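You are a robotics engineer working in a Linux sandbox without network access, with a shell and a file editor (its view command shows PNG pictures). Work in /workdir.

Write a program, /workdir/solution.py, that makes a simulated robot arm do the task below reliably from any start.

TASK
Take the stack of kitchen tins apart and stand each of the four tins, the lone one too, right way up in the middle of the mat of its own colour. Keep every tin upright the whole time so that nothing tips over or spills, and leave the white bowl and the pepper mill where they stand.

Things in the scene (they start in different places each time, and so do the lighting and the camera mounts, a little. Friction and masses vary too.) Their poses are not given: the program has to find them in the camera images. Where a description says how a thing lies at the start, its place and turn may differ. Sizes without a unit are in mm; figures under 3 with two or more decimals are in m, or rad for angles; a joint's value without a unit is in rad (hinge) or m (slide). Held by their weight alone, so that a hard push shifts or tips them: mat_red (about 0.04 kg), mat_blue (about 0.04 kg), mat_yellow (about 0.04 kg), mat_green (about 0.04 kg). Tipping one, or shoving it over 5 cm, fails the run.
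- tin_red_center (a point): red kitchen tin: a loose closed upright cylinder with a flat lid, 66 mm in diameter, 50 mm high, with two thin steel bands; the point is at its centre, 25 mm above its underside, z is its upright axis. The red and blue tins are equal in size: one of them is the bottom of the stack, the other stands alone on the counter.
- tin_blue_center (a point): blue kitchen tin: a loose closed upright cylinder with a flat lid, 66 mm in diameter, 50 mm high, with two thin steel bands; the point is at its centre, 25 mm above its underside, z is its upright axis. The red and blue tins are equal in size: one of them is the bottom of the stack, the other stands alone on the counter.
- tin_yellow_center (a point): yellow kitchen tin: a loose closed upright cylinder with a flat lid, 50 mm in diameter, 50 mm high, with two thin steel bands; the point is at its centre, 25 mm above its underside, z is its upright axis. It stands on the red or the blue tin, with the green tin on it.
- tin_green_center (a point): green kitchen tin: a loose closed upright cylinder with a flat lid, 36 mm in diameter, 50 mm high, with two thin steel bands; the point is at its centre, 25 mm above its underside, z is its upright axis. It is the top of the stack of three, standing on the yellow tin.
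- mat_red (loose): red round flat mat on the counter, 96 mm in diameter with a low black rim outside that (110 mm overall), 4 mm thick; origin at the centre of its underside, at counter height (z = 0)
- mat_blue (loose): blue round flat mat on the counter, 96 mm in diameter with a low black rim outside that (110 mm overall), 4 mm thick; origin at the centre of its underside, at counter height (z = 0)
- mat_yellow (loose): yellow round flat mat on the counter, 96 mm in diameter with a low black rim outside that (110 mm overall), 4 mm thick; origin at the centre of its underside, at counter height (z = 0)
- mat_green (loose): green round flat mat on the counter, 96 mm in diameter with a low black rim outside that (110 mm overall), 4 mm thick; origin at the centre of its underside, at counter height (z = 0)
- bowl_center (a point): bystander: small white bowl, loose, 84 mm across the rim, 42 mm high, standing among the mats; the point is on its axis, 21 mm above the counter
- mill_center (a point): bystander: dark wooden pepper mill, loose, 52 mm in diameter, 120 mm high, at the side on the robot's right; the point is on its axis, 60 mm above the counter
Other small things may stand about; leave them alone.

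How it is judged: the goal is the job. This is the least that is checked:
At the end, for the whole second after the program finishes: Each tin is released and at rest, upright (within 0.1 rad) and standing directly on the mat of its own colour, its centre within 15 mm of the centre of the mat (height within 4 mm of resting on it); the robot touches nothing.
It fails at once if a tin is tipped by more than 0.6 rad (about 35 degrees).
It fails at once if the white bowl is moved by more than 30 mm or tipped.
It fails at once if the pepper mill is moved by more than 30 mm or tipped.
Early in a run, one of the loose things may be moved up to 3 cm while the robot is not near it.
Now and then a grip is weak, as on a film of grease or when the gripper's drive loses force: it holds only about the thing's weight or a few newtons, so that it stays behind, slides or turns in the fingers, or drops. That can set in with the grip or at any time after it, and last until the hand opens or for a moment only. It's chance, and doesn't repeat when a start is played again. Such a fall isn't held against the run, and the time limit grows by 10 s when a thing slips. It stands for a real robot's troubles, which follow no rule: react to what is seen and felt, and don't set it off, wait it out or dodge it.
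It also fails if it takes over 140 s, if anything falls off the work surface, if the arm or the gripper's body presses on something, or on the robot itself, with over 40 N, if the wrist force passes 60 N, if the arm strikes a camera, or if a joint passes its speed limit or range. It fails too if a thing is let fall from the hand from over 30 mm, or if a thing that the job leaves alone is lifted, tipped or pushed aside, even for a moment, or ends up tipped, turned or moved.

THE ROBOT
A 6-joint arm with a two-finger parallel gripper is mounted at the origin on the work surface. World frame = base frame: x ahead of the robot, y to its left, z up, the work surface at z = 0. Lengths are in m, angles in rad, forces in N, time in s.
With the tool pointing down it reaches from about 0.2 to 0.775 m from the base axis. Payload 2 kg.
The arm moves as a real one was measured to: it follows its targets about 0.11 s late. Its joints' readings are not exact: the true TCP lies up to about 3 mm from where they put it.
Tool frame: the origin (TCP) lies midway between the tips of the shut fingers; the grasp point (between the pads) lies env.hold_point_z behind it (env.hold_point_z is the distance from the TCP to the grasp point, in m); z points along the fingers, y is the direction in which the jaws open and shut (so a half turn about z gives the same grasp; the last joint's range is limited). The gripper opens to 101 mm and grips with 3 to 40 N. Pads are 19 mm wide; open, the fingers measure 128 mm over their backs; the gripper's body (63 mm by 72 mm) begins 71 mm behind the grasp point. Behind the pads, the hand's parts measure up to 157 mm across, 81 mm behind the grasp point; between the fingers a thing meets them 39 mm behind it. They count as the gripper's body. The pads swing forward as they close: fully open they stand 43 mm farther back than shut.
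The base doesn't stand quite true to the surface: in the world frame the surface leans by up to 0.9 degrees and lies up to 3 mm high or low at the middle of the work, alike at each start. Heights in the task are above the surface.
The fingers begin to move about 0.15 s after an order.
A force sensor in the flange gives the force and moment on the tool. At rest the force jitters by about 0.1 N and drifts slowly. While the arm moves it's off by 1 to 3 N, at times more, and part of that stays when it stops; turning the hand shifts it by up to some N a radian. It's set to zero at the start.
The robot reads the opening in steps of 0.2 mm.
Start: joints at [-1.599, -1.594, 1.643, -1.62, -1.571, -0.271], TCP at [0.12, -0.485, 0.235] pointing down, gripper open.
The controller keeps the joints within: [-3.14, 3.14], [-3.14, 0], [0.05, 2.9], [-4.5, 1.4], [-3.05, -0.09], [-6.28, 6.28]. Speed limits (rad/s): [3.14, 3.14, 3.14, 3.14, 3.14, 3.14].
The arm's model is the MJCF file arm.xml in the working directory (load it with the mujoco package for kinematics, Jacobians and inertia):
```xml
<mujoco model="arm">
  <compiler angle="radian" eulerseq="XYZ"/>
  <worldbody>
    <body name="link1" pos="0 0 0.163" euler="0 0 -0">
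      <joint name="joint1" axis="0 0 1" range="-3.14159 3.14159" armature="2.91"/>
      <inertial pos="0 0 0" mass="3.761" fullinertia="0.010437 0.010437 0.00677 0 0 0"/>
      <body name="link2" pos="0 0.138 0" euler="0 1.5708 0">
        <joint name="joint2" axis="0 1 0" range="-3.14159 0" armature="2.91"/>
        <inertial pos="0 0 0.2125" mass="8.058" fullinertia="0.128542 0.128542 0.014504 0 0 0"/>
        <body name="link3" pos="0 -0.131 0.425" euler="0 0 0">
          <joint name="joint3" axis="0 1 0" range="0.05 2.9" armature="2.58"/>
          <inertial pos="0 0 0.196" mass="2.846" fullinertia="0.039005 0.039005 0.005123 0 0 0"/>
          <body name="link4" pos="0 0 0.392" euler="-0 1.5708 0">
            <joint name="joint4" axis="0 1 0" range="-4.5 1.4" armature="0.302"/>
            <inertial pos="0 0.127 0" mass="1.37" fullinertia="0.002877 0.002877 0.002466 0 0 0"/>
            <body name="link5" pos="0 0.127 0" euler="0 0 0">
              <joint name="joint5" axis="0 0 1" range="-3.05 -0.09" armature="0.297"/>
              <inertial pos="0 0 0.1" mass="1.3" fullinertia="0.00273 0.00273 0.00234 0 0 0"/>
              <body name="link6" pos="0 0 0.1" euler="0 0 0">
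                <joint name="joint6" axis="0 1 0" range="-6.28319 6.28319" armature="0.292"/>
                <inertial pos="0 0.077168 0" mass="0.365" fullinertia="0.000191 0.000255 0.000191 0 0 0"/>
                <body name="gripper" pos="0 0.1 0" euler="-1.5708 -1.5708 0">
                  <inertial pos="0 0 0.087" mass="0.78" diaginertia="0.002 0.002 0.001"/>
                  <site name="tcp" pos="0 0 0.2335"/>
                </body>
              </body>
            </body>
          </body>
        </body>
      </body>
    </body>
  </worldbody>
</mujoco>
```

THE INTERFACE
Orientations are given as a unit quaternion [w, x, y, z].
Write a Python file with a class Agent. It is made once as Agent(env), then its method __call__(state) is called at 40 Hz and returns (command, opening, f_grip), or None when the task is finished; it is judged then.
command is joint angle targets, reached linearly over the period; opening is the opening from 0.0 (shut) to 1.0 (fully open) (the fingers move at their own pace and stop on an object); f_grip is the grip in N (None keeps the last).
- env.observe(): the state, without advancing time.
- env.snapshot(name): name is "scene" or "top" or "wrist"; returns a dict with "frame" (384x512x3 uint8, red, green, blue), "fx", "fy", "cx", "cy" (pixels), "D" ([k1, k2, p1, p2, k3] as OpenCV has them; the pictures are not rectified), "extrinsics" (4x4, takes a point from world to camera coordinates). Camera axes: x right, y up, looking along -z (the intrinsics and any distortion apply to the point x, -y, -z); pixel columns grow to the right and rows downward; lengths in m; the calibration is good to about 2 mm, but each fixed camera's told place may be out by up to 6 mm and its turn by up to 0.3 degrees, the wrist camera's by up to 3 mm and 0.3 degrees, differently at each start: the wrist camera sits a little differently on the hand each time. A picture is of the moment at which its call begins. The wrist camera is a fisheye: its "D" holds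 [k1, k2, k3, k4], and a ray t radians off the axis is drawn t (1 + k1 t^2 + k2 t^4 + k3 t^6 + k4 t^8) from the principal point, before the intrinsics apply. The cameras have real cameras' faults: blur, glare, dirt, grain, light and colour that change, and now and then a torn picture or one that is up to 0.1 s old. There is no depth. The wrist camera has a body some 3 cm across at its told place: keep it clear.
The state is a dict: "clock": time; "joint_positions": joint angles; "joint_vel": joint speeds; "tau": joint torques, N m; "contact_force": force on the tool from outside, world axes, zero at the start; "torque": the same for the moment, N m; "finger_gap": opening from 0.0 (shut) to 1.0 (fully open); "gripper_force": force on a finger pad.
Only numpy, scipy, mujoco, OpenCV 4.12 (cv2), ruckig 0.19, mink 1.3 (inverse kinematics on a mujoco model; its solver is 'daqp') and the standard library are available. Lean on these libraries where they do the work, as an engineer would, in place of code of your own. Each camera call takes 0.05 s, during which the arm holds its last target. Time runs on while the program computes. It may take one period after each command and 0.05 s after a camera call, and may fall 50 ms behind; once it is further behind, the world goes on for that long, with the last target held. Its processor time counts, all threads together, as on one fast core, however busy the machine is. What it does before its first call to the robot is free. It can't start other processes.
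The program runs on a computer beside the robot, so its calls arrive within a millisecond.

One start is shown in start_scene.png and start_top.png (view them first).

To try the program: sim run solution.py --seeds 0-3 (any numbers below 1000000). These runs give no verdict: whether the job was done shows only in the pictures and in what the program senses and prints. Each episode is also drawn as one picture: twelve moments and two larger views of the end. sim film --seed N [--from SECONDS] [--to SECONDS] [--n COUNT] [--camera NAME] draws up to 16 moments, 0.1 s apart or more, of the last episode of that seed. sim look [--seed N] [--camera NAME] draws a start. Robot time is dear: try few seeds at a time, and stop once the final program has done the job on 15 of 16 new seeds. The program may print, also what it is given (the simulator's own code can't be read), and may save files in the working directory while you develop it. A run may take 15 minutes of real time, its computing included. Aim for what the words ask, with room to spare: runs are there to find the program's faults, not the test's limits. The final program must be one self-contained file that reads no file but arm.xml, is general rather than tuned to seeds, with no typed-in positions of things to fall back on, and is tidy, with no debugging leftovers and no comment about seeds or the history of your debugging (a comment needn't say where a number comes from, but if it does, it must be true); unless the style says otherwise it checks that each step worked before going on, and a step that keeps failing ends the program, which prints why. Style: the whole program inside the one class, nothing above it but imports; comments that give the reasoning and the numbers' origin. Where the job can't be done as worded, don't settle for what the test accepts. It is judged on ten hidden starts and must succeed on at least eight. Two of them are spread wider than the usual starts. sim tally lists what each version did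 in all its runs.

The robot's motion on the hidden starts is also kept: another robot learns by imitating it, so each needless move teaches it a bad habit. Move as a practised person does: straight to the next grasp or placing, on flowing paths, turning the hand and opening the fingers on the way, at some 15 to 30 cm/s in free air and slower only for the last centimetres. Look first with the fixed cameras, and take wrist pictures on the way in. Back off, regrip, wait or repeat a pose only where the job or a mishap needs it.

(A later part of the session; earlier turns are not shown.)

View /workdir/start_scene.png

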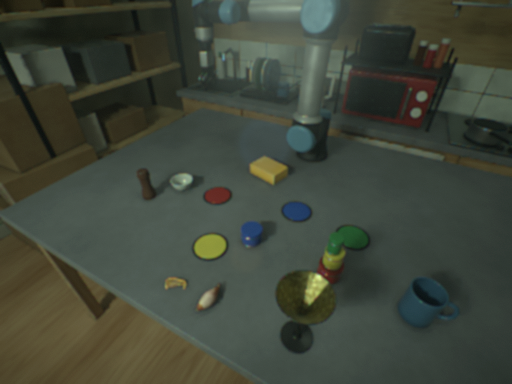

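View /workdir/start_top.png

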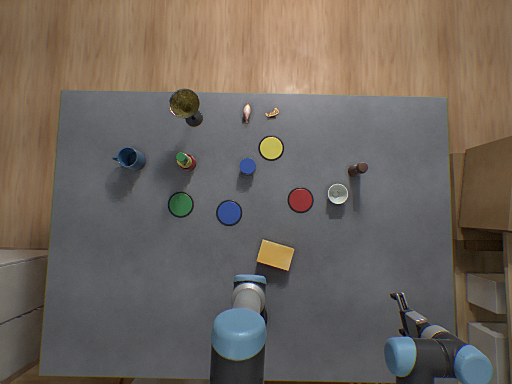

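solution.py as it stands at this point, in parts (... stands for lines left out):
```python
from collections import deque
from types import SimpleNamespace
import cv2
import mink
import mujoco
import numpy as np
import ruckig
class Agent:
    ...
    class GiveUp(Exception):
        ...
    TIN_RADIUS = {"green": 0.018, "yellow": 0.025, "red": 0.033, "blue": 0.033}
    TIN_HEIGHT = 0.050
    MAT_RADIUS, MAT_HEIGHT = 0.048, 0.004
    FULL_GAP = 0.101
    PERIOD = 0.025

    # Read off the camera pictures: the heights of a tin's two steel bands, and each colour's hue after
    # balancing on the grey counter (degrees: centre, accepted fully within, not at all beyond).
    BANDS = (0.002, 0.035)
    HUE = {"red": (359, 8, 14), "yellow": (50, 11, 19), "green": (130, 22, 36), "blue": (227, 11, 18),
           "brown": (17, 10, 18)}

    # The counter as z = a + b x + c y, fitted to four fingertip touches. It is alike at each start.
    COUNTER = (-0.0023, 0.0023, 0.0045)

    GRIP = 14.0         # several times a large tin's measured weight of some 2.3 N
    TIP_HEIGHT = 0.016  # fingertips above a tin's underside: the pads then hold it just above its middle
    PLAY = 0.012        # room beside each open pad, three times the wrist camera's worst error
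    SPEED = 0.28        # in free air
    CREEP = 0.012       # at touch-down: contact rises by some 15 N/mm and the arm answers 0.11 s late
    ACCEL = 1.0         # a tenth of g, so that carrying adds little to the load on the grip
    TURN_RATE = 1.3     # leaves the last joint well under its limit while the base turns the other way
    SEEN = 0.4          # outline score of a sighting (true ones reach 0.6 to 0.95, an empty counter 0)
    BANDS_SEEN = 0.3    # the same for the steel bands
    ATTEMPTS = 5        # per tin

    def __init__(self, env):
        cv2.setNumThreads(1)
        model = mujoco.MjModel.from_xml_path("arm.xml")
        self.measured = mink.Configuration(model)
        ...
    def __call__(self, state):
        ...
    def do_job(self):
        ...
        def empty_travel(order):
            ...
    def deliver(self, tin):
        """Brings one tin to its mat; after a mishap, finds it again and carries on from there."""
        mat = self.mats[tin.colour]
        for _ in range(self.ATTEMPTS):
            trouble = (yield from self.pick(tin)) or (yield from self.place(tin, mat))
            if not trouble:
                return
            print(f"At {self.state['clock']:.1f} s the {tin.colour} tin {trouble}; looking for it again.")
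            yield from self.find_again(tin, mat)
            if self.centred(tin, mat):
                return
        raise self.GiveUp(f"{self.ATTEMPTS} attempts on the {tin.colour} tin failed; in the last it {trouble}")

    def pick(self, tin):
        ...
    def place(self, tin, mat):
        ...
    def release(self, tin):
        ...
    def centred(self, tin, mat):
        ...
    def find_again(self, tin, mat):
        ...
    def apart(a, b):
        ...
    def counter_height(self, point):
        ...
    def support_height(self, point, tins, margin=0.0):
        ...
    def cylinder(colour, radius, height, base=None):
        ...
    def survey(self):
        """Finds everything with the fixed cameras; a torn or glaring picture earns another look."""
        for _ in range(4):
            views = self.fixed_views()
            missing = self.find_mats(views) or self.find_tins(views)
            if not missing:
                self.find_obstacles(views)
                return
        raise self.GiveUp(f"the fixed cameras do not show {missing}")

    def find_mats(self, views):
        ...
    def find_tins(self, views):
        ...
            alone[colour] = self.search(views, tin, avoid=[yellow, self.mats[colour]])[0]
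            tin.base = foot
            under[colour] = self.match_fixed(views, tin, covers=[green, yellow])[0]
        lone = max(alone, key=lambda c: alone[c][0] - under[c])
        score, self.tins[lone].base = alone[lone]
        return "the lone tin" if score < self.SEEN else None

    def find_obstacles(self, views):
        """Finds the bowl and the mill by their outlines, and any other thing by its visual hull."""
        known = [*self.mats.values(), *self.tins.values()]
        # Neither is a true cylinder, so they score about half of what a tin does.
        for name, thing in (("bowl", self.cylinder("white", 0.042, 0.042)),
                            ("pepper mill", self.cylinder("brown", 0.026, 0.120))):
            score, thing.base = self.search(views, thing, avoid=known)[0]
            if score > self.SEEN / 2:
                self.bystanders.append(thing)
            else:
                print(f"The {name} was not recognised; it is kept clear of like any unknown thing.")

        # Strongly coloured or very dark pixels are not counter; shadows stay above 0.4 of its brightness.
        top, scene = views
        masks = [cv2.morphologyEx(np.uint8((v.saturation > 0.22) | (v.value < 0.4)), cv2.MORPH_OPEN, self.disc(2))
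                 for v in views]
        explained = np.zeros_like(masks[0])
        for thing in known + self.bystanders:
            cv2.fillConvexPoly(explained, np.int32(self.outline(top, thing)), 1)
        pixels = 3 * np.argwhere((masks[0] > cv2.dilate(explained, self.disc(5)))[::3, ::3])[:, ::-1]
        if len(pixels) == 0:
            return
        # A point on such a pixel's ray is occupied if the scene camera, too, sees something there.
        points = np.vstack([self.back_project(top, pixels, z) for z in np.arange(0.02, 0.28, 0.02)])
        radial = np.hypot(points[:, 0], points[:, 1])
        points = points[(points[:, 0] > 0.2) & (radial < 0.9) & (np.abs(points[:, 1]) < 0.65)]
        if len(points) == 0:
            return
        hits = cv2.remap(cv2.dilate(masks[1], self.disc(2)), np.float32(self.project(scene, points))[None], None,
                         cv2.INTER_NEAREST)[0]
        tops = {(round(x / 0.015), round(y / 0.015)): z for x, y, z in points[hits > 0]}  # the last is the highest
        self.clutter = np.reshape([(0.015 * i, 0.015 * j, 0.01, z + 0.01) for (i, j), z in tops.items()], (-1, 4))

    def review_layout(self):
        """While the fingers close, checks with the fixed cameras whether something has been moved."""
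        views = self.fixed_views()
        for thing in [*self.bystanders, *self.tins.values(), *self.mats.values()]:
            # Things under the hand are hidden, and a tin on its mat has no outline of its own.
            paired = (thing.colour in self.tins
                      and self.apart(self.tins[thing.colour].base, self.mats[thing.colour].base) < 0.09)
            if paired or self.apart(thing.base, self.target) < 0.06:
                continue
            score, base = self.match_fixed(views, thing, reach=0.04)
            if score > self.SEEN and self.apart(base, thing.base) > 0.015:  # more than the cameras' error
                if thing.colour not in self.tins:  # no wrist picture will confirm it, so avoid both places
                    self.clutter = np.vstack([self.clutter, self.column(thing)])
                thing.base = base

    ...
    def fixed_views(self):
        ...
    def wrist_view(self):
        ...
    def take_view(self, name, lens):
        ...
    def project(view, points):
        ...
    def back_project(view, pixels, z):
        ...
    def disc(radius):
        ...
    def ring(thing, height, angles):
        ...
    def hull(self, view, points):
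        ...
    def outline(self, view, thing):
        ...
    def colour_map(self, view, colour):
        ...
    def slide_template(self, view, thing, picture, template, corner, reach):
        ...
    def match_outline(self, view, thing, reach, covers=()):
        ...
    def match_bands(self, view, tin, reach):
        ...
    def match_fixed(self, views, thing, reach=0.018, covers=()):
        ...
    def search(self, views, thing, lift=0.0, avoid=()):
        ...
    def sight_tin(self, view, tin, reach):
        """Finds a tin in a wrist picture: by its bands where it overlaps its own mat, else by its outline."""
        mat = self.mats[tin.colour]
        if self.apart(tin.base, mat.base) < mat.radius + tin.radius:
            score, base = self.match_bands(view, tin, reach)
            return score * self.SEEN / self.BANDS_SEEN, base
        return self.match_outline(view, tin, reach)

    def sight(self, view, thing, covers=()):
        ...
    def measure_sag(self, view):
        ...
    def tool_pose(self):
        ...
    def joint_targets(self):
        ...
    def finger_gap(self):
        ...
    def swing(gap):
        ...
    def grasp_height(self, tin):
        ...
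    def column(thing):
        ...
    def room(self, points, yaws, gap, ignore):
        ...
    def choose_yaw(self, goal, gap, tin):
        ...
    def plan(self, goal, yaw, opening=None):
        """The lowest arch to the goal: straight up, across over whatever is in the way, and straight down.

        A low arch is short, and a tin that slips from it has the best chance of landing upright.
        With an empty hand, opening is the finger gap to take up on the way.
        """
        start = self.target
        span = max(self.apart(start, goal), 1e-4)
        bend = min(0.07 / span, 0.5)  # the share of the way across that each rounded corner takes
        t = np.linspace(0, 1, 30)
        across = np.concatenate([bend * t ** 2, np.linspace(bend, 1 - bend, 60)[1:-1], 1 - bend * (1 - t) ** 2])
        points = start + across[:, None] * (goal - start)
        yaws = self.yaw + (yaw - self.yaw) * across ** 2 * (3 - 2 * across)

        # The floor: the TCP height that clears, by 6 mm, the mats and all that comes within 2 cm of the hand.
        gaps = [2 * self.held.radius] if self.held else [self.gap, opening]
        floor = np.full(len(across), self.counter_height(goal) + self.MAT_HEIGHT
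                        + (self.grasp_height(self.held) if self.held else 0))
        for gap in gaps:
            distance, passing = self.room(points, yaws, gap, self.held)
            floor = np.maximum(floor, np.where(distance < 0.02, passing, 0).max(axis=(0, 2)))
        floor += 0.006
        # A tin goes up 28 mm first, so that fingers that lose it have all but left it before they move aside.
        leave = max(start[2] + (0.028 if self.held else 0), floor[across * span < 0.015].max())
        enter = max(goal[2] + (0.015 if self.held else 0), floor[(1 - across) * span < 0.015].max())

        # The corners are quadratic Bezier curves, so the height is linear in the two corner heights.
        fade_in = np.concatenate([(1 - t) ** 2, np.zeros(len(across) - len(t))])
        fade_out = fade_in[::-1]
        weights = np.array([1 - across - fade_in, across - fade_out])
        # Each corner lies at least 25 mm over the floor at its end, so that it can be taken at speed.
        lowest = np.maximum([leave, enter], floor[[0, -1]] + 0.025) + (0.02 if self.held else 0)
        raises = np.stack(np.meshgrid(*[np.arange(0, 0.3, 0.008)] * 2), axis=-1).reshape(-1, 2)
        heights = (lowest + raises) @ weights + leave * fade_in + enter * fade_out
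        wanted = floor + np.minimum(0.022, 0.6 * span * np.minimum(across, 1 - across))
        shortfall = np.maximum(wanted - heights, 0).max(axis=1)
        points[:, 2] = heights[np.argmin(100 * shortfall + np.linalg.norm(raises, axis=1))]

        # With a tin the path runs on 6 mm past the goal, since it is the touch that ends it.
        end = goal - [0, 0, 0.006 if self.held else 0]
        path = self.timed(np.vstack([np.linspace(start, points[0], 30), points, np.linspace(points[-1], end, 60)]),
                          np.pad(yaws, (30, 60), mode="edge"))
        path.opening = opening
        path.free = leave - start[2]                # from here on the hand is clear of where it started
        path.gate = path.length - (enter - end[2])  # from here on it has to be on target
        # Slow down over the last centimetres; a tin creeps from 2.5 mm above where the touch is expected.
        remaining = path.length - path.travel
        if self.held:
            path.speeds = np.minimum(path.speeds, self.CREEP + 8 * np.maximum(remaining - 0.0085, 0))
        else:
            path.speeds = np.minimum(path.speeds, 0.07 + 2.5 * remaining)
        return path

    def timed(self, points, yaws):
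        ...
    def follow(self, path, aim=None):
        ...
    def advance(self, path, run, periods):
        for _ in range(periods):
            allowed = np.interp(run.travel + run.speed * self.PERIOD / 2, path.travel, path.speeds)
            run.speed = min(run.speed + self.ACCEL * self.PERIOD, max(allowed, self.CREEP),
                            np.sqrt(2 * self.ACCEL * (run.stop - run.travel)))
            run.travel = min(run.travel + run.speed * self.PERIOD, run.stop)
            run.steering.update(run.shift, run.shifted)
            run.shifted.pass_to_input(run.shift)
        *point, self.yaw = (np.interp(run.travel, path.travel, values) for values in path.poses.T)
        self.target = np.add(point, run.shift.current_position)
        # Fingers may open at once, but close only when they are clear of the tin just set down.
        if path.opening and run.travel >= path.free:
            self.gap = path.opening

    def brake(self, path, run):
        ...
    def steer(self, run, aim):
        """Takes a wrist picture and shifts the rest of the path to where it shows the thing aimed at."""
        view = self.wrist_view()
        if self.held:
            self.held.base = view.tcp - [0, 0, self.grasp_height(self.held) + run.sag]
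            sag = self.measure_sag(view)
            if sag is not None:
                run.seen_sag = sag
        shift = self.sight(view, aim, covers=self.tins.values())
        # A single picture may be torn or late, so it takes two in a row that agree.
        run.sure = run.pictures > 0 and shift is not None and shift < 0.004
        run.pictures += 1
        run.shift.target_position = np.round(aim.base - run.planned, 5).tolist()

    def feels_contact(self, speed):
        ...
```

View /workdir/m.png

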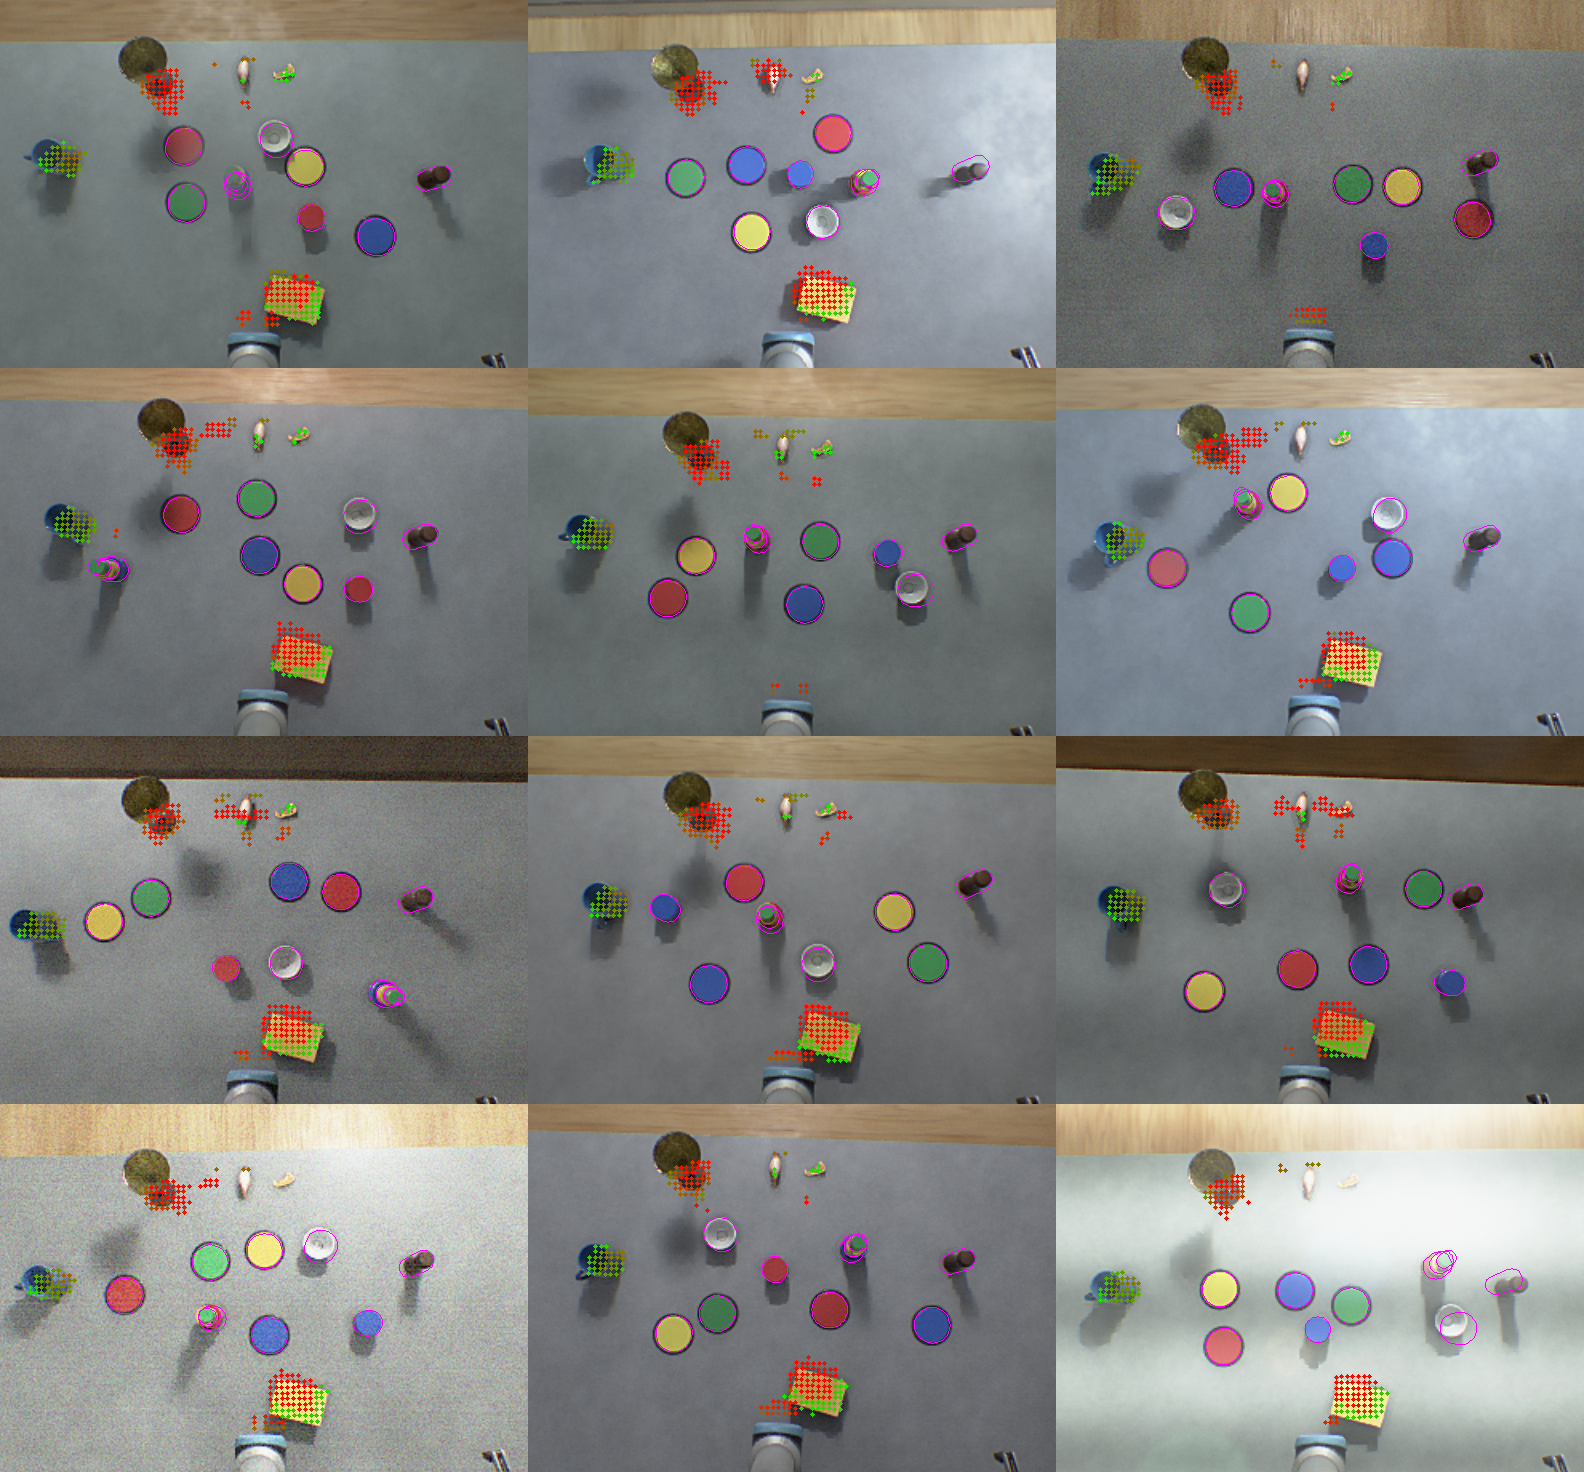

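```bash
cd /workdir; cat > ed.py <<'E'
def rep(*pairs):
    s=open('solution.py').read()
    for a,b in pairs:
        assert s.count(a)==1,(s.count(a),a)
        s=s.replace(a,b)
    open('solution.py','w').write(s)
def between(a,b,new):
    s=open('solution.py').read();i=s.index(a);j=s.index(b,i)
    open('solution.py','w').write(s[:i]+new+s[j:])
E
python - <<'E'
from ed import *
between('    def find_obstacles','    def review_layout','''    def find_bystanders(self, views):
        known = [*self.mats.values(), *self.tins.values()]
        bowl, mill = self.cylinder("white", 0.042, 0.042), self.cylinder("brown", 0.026, 0.120)
        # The mill stands on the robot's right. Neither is a true cylinder, so they score less than tins.
        for thing, leftmost in ((bowl, np.inf), (mill, 0.0)):
            score, thing.base = next(r for r in self.search(views, thing, avoid=known) if r[1][1] <= leftmost)
            if score > self.SEEN / 2:
                self.bystanders.append(thing)
            else:
                print(f"The {'bowl' if thing is bowl else 'pepper mill'} was not recognised.")

    def find_clutter(self, views):
        """Maps all other things as columns: the space that looks filled, and alike, from both fixed cameras."""
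        top, scene = views
        # Strongly coloured or very dark pixels are not counter; shadows stay above 0.4 of its brightness.
        above, aslant = (cv2.morphologyEx(np.uint8((v.saturation > 0.22) | (v.value < 0.4)), cv2.MORPH_OPEN,
                                          self.disc(2)) for v in views)
        explained = np.zeros_like(above)
        for thing in [*self.mats.values(), *self.tins.values(), *self.bystanders]:
            cv2.fillConvexPoly(explained, np.int32(self.outline(top, thing)), 1)
        pixels = 3 * np.argwhere((above > cv2.dilate(explained, self.disc(5)))[::3, ::3])[:, ::-1]
        if len(pixels) == 0:
            return
        # Patches far larger than any small thing are the room behind the counter.
        _, labels, stats, _ = cv2.connectedComponentsWithStats(aslant)
        aslant = cv2.dilate(aslant * (stats[labels, cv2.CC_STAT_AREA] < 8000), self.disc(2))

        tops = {}
        for z in np.arange(0.02, 0.28, 0.02):
            points = self.back_project(top, pixels, z)
            near = (points[:, 0] > 0.22) & (np.hypot(points[:, 0], points[:, 1]) < 0.9) & (np.abs(points[:, 1]) < 0.65)
            if not near.any():
                continue
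            there = np.float32(self.project(scene, points[near]))[None]
            filled, hue = (cv2.remap(image, there, None, cv2.INTER_NEAREST)[0] for image in (aslant, scene.hue))
            columns, rows = pixels[near].T
            alike = (np.cos(np.radians(hue - top.hue[rows, columns])) > 0.9) | (top.value[rows, columns] < 0.4)
            for x, y, _ in points[near][(filled > 0) & alike]:
                tops[round(x / 0.015), round(y / 0.015)] = z + 0.01
        self.clutter = np.reshape([(0.015 * i, 0.015 * j, 0.01, z) for (i, j), z in tops.items()], (-1, 4))

''')
rep(('''                self.find_obstacles(views)
''','''                self.find_bystanders(views)
                self.find_clutter(views)
'''),
('''            if sag is not None:
                run.seen_sag = sag
''','''            if sag is not None:
                run.sag = sag if sag > 0.005 else 0.0  # less than that is within the measurement's error
'''),
('''        # Slow down over the last centimetres; a tin creeps from 2.5 mm above where the touch is expected.
        remaining = path.length - path.travel
        if self.held:
            path.speeds = np.minimum(path.speeds, self.CREEP + 8 * np.maximum(remaining - 0.0085, 0))
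        else:
            path.speeds = np.minimum(path.speeds, 0.07 + 2.5 * remaining)
''','''        path.speeds = np.minimum(path.speeds, 0.07 + 2.5 * (path.length - path.travel))  # slower at the end
'''),
('''            run.speed = min(run.speed + self.ACCEL''','''            if self.held:  # ease into a creep 2.5 mm before the touch is due, sooner if the tin hangs low
                allowed = min(allowed, self.CREEP + 8 * (path.length - self.OVERRUN - 0.0025 - run.sag - run.travel))
            run.speed = min(run.speed + self.ACCEL'''),
('''        # With a tin the path runs on 6 mm past the goal, since it is the touch that ends it.
        end = goal - [0, 0, 0.006 if self.held else 0]''','''        end = goal - [0, 0, self.OVERRUN if self.held else 0]'''),
('''    ACCEL = 1.0 ''','''    OVERRUN = 0.006     # how far past the expected touch a tin is lowered: twice the arm's height error
    ACCEL = 1.0 '''),
('''        # Fingers may open at once, but close only when they are clear of the tin just set down.''','''        # The fingers take up their next opening as soon as they are clear of the tin just set down.'''),
('''        mat = self.mats[tin.colour]
        if self.apart(tin.base, mat.base) < mat.radius + tin.radius:
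            score, base = self.match_bands(view, tin, reach)
            return score * self.SEEN / self.BANDS_SEEN, base
        return self.match_outline(view, tin, reach)
''','''        mat = self.mats[tin.colour]
        score, base = self.match_outline(view, tin, reach)
        if score < 0.7 and self.apart(base, mat.base) < mat.radius + tin.radius:  # a mat's edge scores up to 0.6
            score, base = self.match_bands(view, tin, reach)
            score *= self.SEEN / self.BANDS_SEEN
        return score, base
'''),
('by its bands where it overlaps its own mat, else by its outline','by its outline or, where its own mat hides that, by its bands'),
('BANDS_SEEN = 0.3    #','BANDS_SEEN = 0.22   #'),
('BANDS = (0.002, 0.035)','BANDS = (0.003, 0.038)'))
E
cat > dbg_tail.py <<'E'

import pickle,time,traceback
np.set_printoptions(precision=1,suppress=True)
Base=Agent
class Agent(Base):
    def __init__(s,env):
        s.L=[];s.P=[];s.N=[]
        class E:
            def observe(e): return env.observe()
            def snapshot(e,n):
                st=env.observe();x=env.snapshot(n);s.P.append((n,st,x));return x
        super().__init__(E())
        s.f='data/r_%d.pkl'%(time.time_ns()//1000%10**10);print(s.f);s.fh=open(s.f,'wb')
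    def note(s,*a): s.N.append('%.2f p%d '%(s.state['clock'],getattr(s,'np_',0)+len(s.P)-1)+' '.join(map(str,a)))
    def __call__(s,st):
        r=super().__call__(st)
        pickle.dump(((st,s.target.copy(),s.yaw,s.gap,s.held.colour if s.held else None),s.P,s.N),s.fh);s.fh.flush()
        s.np_=getattr(s,'np_',0)+len(s.P);s.P=[];s.N=[]
        return r
    def slide_template(s,view,thing,picture,*a):
        r=super().slide_template(view,thing,picture,*a)
        if view.hidden: s.note(thing.colour,'mat' if thing.height<.01 else 'tin' if picture is view.maps[thing.colour] else 'bands','%.2f'%r[0],r[1]*1000,(r[1]-thing.base)[:2]*1000)
        return r
    def measure_sag(s,v):
        r=super().measure_sag(v);s.note('sag',r and round(r*1000,1),np.array(s.camera_errors[-1:])*1000);return r
    def follow(s,path,aim=None):
        r=yield from super().follow(path,aim);s.note('==',r,s.target*1000,'yaw %.2f'%s.yaw,'rem %.1f'%((s.target[2]-path.poses[-1,2])*1000));return r
    def review_layout(s):
        T=[*s.bystanders,*s.tins.values(),*s.mats.values()];b=[t.base.copy() for t in T];super().review_layout()
        for t,o in zip(T,b):
            if (t.base!=o).any(): s.note('MOVED',t.colour,t.height,(t.base-o)*1000)
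E
cat > go.sh <<'E'
cat solution.py dbg_tail.py > dbg.py; sim run dbg.py --seeds $1 | tee out.txt
awk '/^seed [0-9]+:/{s=$2;sub(":","",s)} /data\/r_/{system("mv " $1 " data/run" s ".pkl")}' out.txt
E
cat > rd.py <<'E'
import pickle,sys
def load(n):
    L,P,N=[],[],[];f=open(f'data/run{n}.pkl','rb')
    try:
        while 1: l,p,x=pickle.load(f);L.append(l);P+=p;N+=x
    except EOFError: return L,P,N
if __name__=='__main__':
    for n in sys.argv[1:]: print('#',n);print('\n'.join(load(n)[2]))
E
python t4.py | head -12; bash go.sh 0-1; python rd.py 0 1
```

View /workdir/m.png

```text
0 0.342 0.046 0.008 159 0.27 0.2349828324101251 [[(0.45), (0.37), (0.14), (0.14)], [(0.56), (0.36), (0.21), (0.2)]]
1 0.372 0.048 0.007 153 0.27 0.23498873061010783 [[(0.6), (0.57), (0.16), (0.15)], [(0.31), (0.3), (0.3), (0.29)]]
2 0.244 0.063 0.009 98 0.27 0.23498873061010786 [[(0.74), (0.74), (0.14), (0.14)], [(0.55), (0.55), (0.26), (0.21)]]
3 0.313 0.048 0.008 168 0.27 0.2349887306095038 [[(0.47), (0.46), (0.1), (0.09)], [(0.6), (0.58), (0.3), (0.27)]]
4 0.253 0.035 0.004 114 0.27 0.23498873061010783 [[(0.54), (0.54), (0.12), (0.11)], [(0.58), (0.46), (0.4), (0.32)]]
5 0.274 0.046 0.007 178 0.27 0.2349899306221779 [[(0.45), (0.45), (0.14), (0.14)], [(0.49), (0.24), (0.23), (0.22)]]
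6 0.312 0.046 0.008 163 0.27 0.23498873065873585 [[(0.6), (0.58), (0.14), (0.14)], [(0.59), (0.54), (0.27), (0.21)]]
7 0.197 0.045 0.008 172 0.27 0.2349899306221779 [[(0.6), (0.48), (0.12), (0.06)], [(0.62), (0.34), (0.29), (0.21)]]
8 0.260 0.047 0.007 153 0.27 0.2349946288603041 [[(0.28), (0.27), (0.21), (0.2)], [(0.64), (0.56), (0.28), (0.24)]]
9 0.377 0.047 0.008 155 0.27 0.23498163254273124 [[(0.43), (0.39), (0.14), (0.14)], [(0.52), (0.45), (0.32), (0.26)]]
10 0.274 0.047 0.007 157 0.27 0.23498295017905577 [[(0.57), (0.57), (0.13), (0.13)], [(0.57), (0.52), (0.26), (0.24)]]
11 0.329 0.047 0.007 139 0.27 0.23499582892100176 [[(0.42), (0.42), (0.14), (0.1)], [(0.35), (0.34), (0.26), (0.18)]]
seed 0: ran (20.01 s, 0.13 s of it while the program computed)
  peaks (forces smoothed over 0.04 s; joint_speed as a share of its limit): {'wrist_N': 8.93, 'joint_speed': 0.4}
  printed:
    data/r_5349740504.pkl
    At 16.8 s the blue tin could not be approached where it was expected; looking for it again.
    Stopped: the blue tin is not to be seen standing upright near where it was lost.
seed 1: ran (22.82 s, 0.27 s of it while the program computed)
  peaks (forces smoothed over 0.04 s; joint_speed as a share of its limit): {'wrist_N': 12.59, 'joint_speed': 0.28}
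  printed:
    data/r_5349712917.pkl
    All four tins stand on their mats.
seed 0 drawn, picture: /workdir/pics/film_15_0.png
seed 1 drawn, picture: /workdir/pics/film_15_1.png
2 run
# 0
2.48 p2 green tin 0.62 [566.2  47.2  99.1] [11.9  7.3]
2.76 p3 green tin 0.64 [564.1  45.8  99.1] [-2.  -1.4]
3.28 p3 == arrived [564.1  45.8 110.9] yaw 0.07 rem 0.0
4.43 p6 green bands 0.51 [538.8 113.5 117.1] [ 1.9 -0.1]
4.43 p6 sag 3.4 [0.7]
4.43 p6 green mat 0.77 [506.8 178.6  -0.3] [-3.  -0.4]
4.71 p7 green bands 0.82 [514.7 164.5  66. ] [1.  0.9]
4.71 p7 sag 2.3 [0.3]
4.71 p7 green mat 0.84 [508.7 178.4  -0.3] [ 1.8 -0.2]
5.46 p7 == touched [508.6 178.4  15.4] yaw 0.33 rem 5.8
5.66 p8 green bands 0.82 [509.8 178.8   3.6] [1.2 0.4]
5.66 p8 green mat 0.92 [508.2 177.6  -0.3] [-0.4 -0.8]
6.33 p9 yellow tin 0.26 [566.1  43.   49.1] [11.8  3.1]
6.61 p10 yellow tin 0.50 [565.4  43.1  49.1] [11.1  3.2]
6.88 p11 yellow tin 0.68 [564.7  41.8  49.1] [-0.6 -1.3]
7.43 p11 == arrived [564.7  41.8  57.4] yaw 0.06 rem 0.0
8.56 p14 yellow bands 0.34 [583.  -35.   82.9] [1.8 0.4]
8.56 p14 sag 3.3 [0.7]
8.56 p14 yellow mat 0.72 [ 602.4 -136.6   -1.5] [ 0.4 -1.9]
8.83 p15 yellow bands 0.57 [ 596.8 -106.5   60.9] [0.2 1.2]
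8.83 p15 sag 1.1 [-0.3]
8.83 p15 yellow mat 0.93 [ 603.7 -137.7   -1.5] [ 1.3 -1.2]
9.58 p15 == touched [ 603.6 -137.7   10.8] yaw 0.37 rem 6.0
9.78 p16 yellow bands 0.34 [ 604.2 -137.5    2.5] [0.6 0.2]
9.78 p16 yellow mat 0.93 [ 602.  -137.1   -1.5] [-1.7  0.6]
10.61 p18 red tin 0.92 [ 467.6 -147.5   -1.9] [-0.8 -0.2]
11.16 p18 == arrived [ 467.6 -147.5    0.6] yaw 0.19 rem 0.0
11.18 p20 MOVED blue 0.05 [17.6 14.4 -0. ]
13.06 p21 red bands 0.35 [614.7 108.8  78.9] [0.9 1.6]
13.06 p21 sag 3.1 [0.7]
13.06 p21 red mat 0.85 [657.4 185.1   0.1] [-3.  -3.5]
13.33 p22 red bands 0.75 [647.4 168.4  64.7] [-0.   1.3]
13.33 p22 sag 2.1 [0.3]
13.33 p22 red mat 0.92 [659.2 187.6   0.1] [1.8 2.5]
14.03 p22 == touched [659.  187.6   6.9] yaw 1.17 rem 6.3
14.23 p23 red bands 0.71 [659.4 188.7   4.4] [0.4 1.1]
14.23 p23 red mat 0.94 [659.1 184.1   0.1] [-0.1 -3.6]
15.13 p25 blue tin 0.54 [558.1  12.4  -0.9] [-13.8 -42. ]
15.41 p26 blue tin 0.24 [572.7  56.4  -0.9] [14.6 44.1]
15.68 p27 blue tin 0.05 [515.6 -29.2  -0.9] [-42.6 -41.5]
15.96 p28 blue tin 0.05 [515.  -27.7  -0.9] [-43.1 -40. ]
16.23 p29 blue tin 0.06 [515.6 -28.1  -0.9] [-42.6 -40.4]
16.51 p30 blue tin 0.05 [515.  -27.7  -0.9] [-43.1 -40. ]
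16.78 p31 blue tin 0.06 [515.6 -28.1  -0.9] [-42.6 -40.4]
16.78 p31 == unseen [558.1  12.4  26.7] yaw 0.89 rem 25.1
17.51 p31 == arrived [558.1  12.4  99. ] yaw 0.89 rem 0.0
17.71 p32 blue tin 0.03 [565.1  54.   -1. ] [ 7.  41.6]
17.71 p32 blue tin 0.03 [568.8  54.9  -1. ] [3.7 1. ]
17.71 p32 blue bands 0.08 [554.   -7.3  -1. ] [ -4.1 -19.7]
17.71 p32 blue tin 0.00 [553.6  -2.5  -1. ] [-0.4  4.8]
17.71 p32 blue tin 0.03 [565.5  54.    3. ] [ 7.4 41.6]
17.71 p32 blue bands 0.08 [553.9  -5.9   3. ] [ -4.2 -18.3]
18.46 p32 == arrived [558.1  12.4 179. ] yaw 0.89 rem 0.0
18.66 p33 blue tin 0.03 [567.1  55.1  -1. ] [ 8.9 42.7]
18.66 p33 blue tin 0.03 [572.6  55.7  -1. ] [5.6 0.6]
18.66 p33 blue bands 0.05 [548.8  -6.1  -1. ] [ -9.4 -18.5]
18.66 p33 blue tin 0.00 [548.4  -1.6  -1. ] [-0.4  4.5]
18.66 p33 blue tin 0.03 [567.6  55.4   3. ] [ 9.5 43. ]
18.66 p33 blue bands 0.05 [549.5  -5.1   3. ] [ -8.6 -17.4]
18.66 p33 blue tin 0.02 [578.5  64.3  53.6] [20.4 52. ]
18.66 p33 blue bands 0.04 [550.4   8.1  53.6] [-7.7 -4.3]
18.66 p33 blue tin 0.02 [578.6  64.5  52.5] [20.5 52.2]
18.66 p33 blue bands 0.04 [550.5   6.8  52.5] [-7.7 -5.5]
# 1
2.04 p2 green tin 0.83 [ 556.  -201.3   98.1] [4.  2.2]
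2.32 p3 green tin 0.70 [ 563.9 -198.7   98.1] [8.  2.6]
2.59 p4 green tin 0.74 [ 559.5 -204.6   98.1] [-4.4 -5.9]
2.87 p5 green tin 0.76 [ 555.6 -205.2   98.1] [-4.  -0.7]
3.14 p6 green tin 0.77 [ 554.9 -205.    98.1] [-0.7  0.2]
3.67 p6 == arrived [ 554.9 -205.   109.9] yaw -0.35 rem 0.0
5.87 p9 green bands 0.40 [573.9 172.3  75.6] [0.2 3. ]
5.87 p9 sag 2.3 [-2.6]
5.87 p9 green mat 0.84 [582.6 271.6   0.3] [ 3.9 -1.6]
6.14 p10 green bands 0.52 [581.2 240.9  56.5] [0.6 0.3]
6.14 p10 sag 1.1 [-2.6]
6.14 p10 green mat 0.87 [586.  269.9   0.3] [ 3.4 -1.8]
6.87 p10 == touched [585.9 269.8  16.2] yaw 0.44 rem 6.1
7.07 p11 green bands 0.62 [586.1 269.3   4.4] [ 0.2 -0.5]
7.07 p11 green mat 0.95 [585.6 267.6   0.3] [-0.4 -2.3]
8.87 p12 yellow tin 0.90 [ 559.1 -207.3   48.1] [ 7.1 -3.8]
9.14 p13 yellow tin 0.86 [ 558.8 -205.7   48.1] [-0.3  1.6]
9.69 p13 == arrived [ 558.8 -205.7   56.4] yaw -0.34 rem 0.0
9.72 p15 MOVED red 0.004 [ -7.8 -19.8   0. ]
11.32 p16 yellow bands 0.47 [473.9  -3.5  69. ] [0.6 0.1]
11.32 p16 sag 1.1 [-2.6]
11.32 p16 yellow mat 0.85 [434.4  94.1  -0.9] [ 4.1 -3. ]
11.59 p17 yellow bands 0.53 [447.9  61.3  55. ] [ 0.2 -1. ]
11.59 p17 sag 0.0 [-1.5]
11.59 p17 yellow mat 0.92 [435.4  93.5  -0.9] [ 1.  -0.6]
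12.34 p17 == touched [435.3  93.5  11.5] yaw 0.23 rem 6.1
12.54 p18 yellow bands 0.66 [435.3  93.5   3.2] [0. 0.]
12.54 p18 yellow mat 0.96 [435.1  91.5  -0.9] [-0.2 -1.9]
13.74 p19 red tin 0.92 [ 558.3 -204.6   -1.9] [ 6.3 -1.1]
14.02 p20 red tin 0.92 [ 558.  -203.1   -1.9] [-0.3  1.5]
14.57 p20 == arrived [ 558.  -203.1    0.6] yaw -0.33 rem 0.0
15.49 p23 red bands 0.48 [ 584.2 -191.4   48.8] [-0.6  0.2]
15.49 p23 sag -1.0 [-2.6]
15.49 p23 red mat 0.61 [ 685.1 -151.9   -1.3] [ 0.8 -5.5]
15.77 p24 red bands 0.81 [ 651.8 -166.    49.9] [-0.7 -0.4]
15.77 p24 sag -1.0 [-2.1]
15.77 p24 red mat 0.85 [ 692.1 -153.    -1.3] [ 7. -1.]
16.04 p25 red bands 0.85 [ 687.5 -153.2   21.4] [-1.3 -0.4]
16.04 p25 sag -2.1 [-2.2]
16.04 p25 red mat 0.94 [ 689.9 -154.7   -1.3] [-2.3 -1.7]
16.69 p25 == touched [ 689.7 -154.6    5.3] yaw -0.09 rem 6.1
16.89 p26 red bands 0.85 [ 688.5 -155.1    2.8] [-1.3 -0.4]
16.89 p26 red mat 0.94 [ 689.2 -154.7   -1.3] [-0.7  0. ]
18.02 p27 blue tin 0.92 [582.1 -42.3  -1.2] [ 5.3 -7.3]
18.29 p28 blue tin 0.96 [582.1 -42.3  -1.2] [-0. -0.]
18.79 p28 == arrived [582.1 -42.3   1.3] yaw 0.07 rem 0.0
19.77 p31 blue bands 0.43 [591.6  -1.   52.1] [1.2 0.2]
19.77 p31 sag 2.1 [-2.5]
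19.77 p31 blue mat 0.77 [613.8 103.5  -0.4] [ 2.6 -4. ]
20.04 p32 blue bands 0.51 [607.3  68.6  50.6] [ 0.7 -0.3]
20.04 p32 sag 1.0 [-1.9]
20.04 p32 blue mat 0.92 [617.2 105.   -0.4] [3.4 1.6]
20.74 p32 == touched [616.9 105.    6.4] yaw 0.31 rem 6.3
20.94 p33 blue bands 0.69 [616.9 105.    3.8] [0. 0.]
20.94 p33 blue mat 0.96 [616.  102.1  -0.4] [-1.2 -2.9]
21.52 p33 == arrived [616.9 105.   66.4] yaw 0.31 rem 0.0
```

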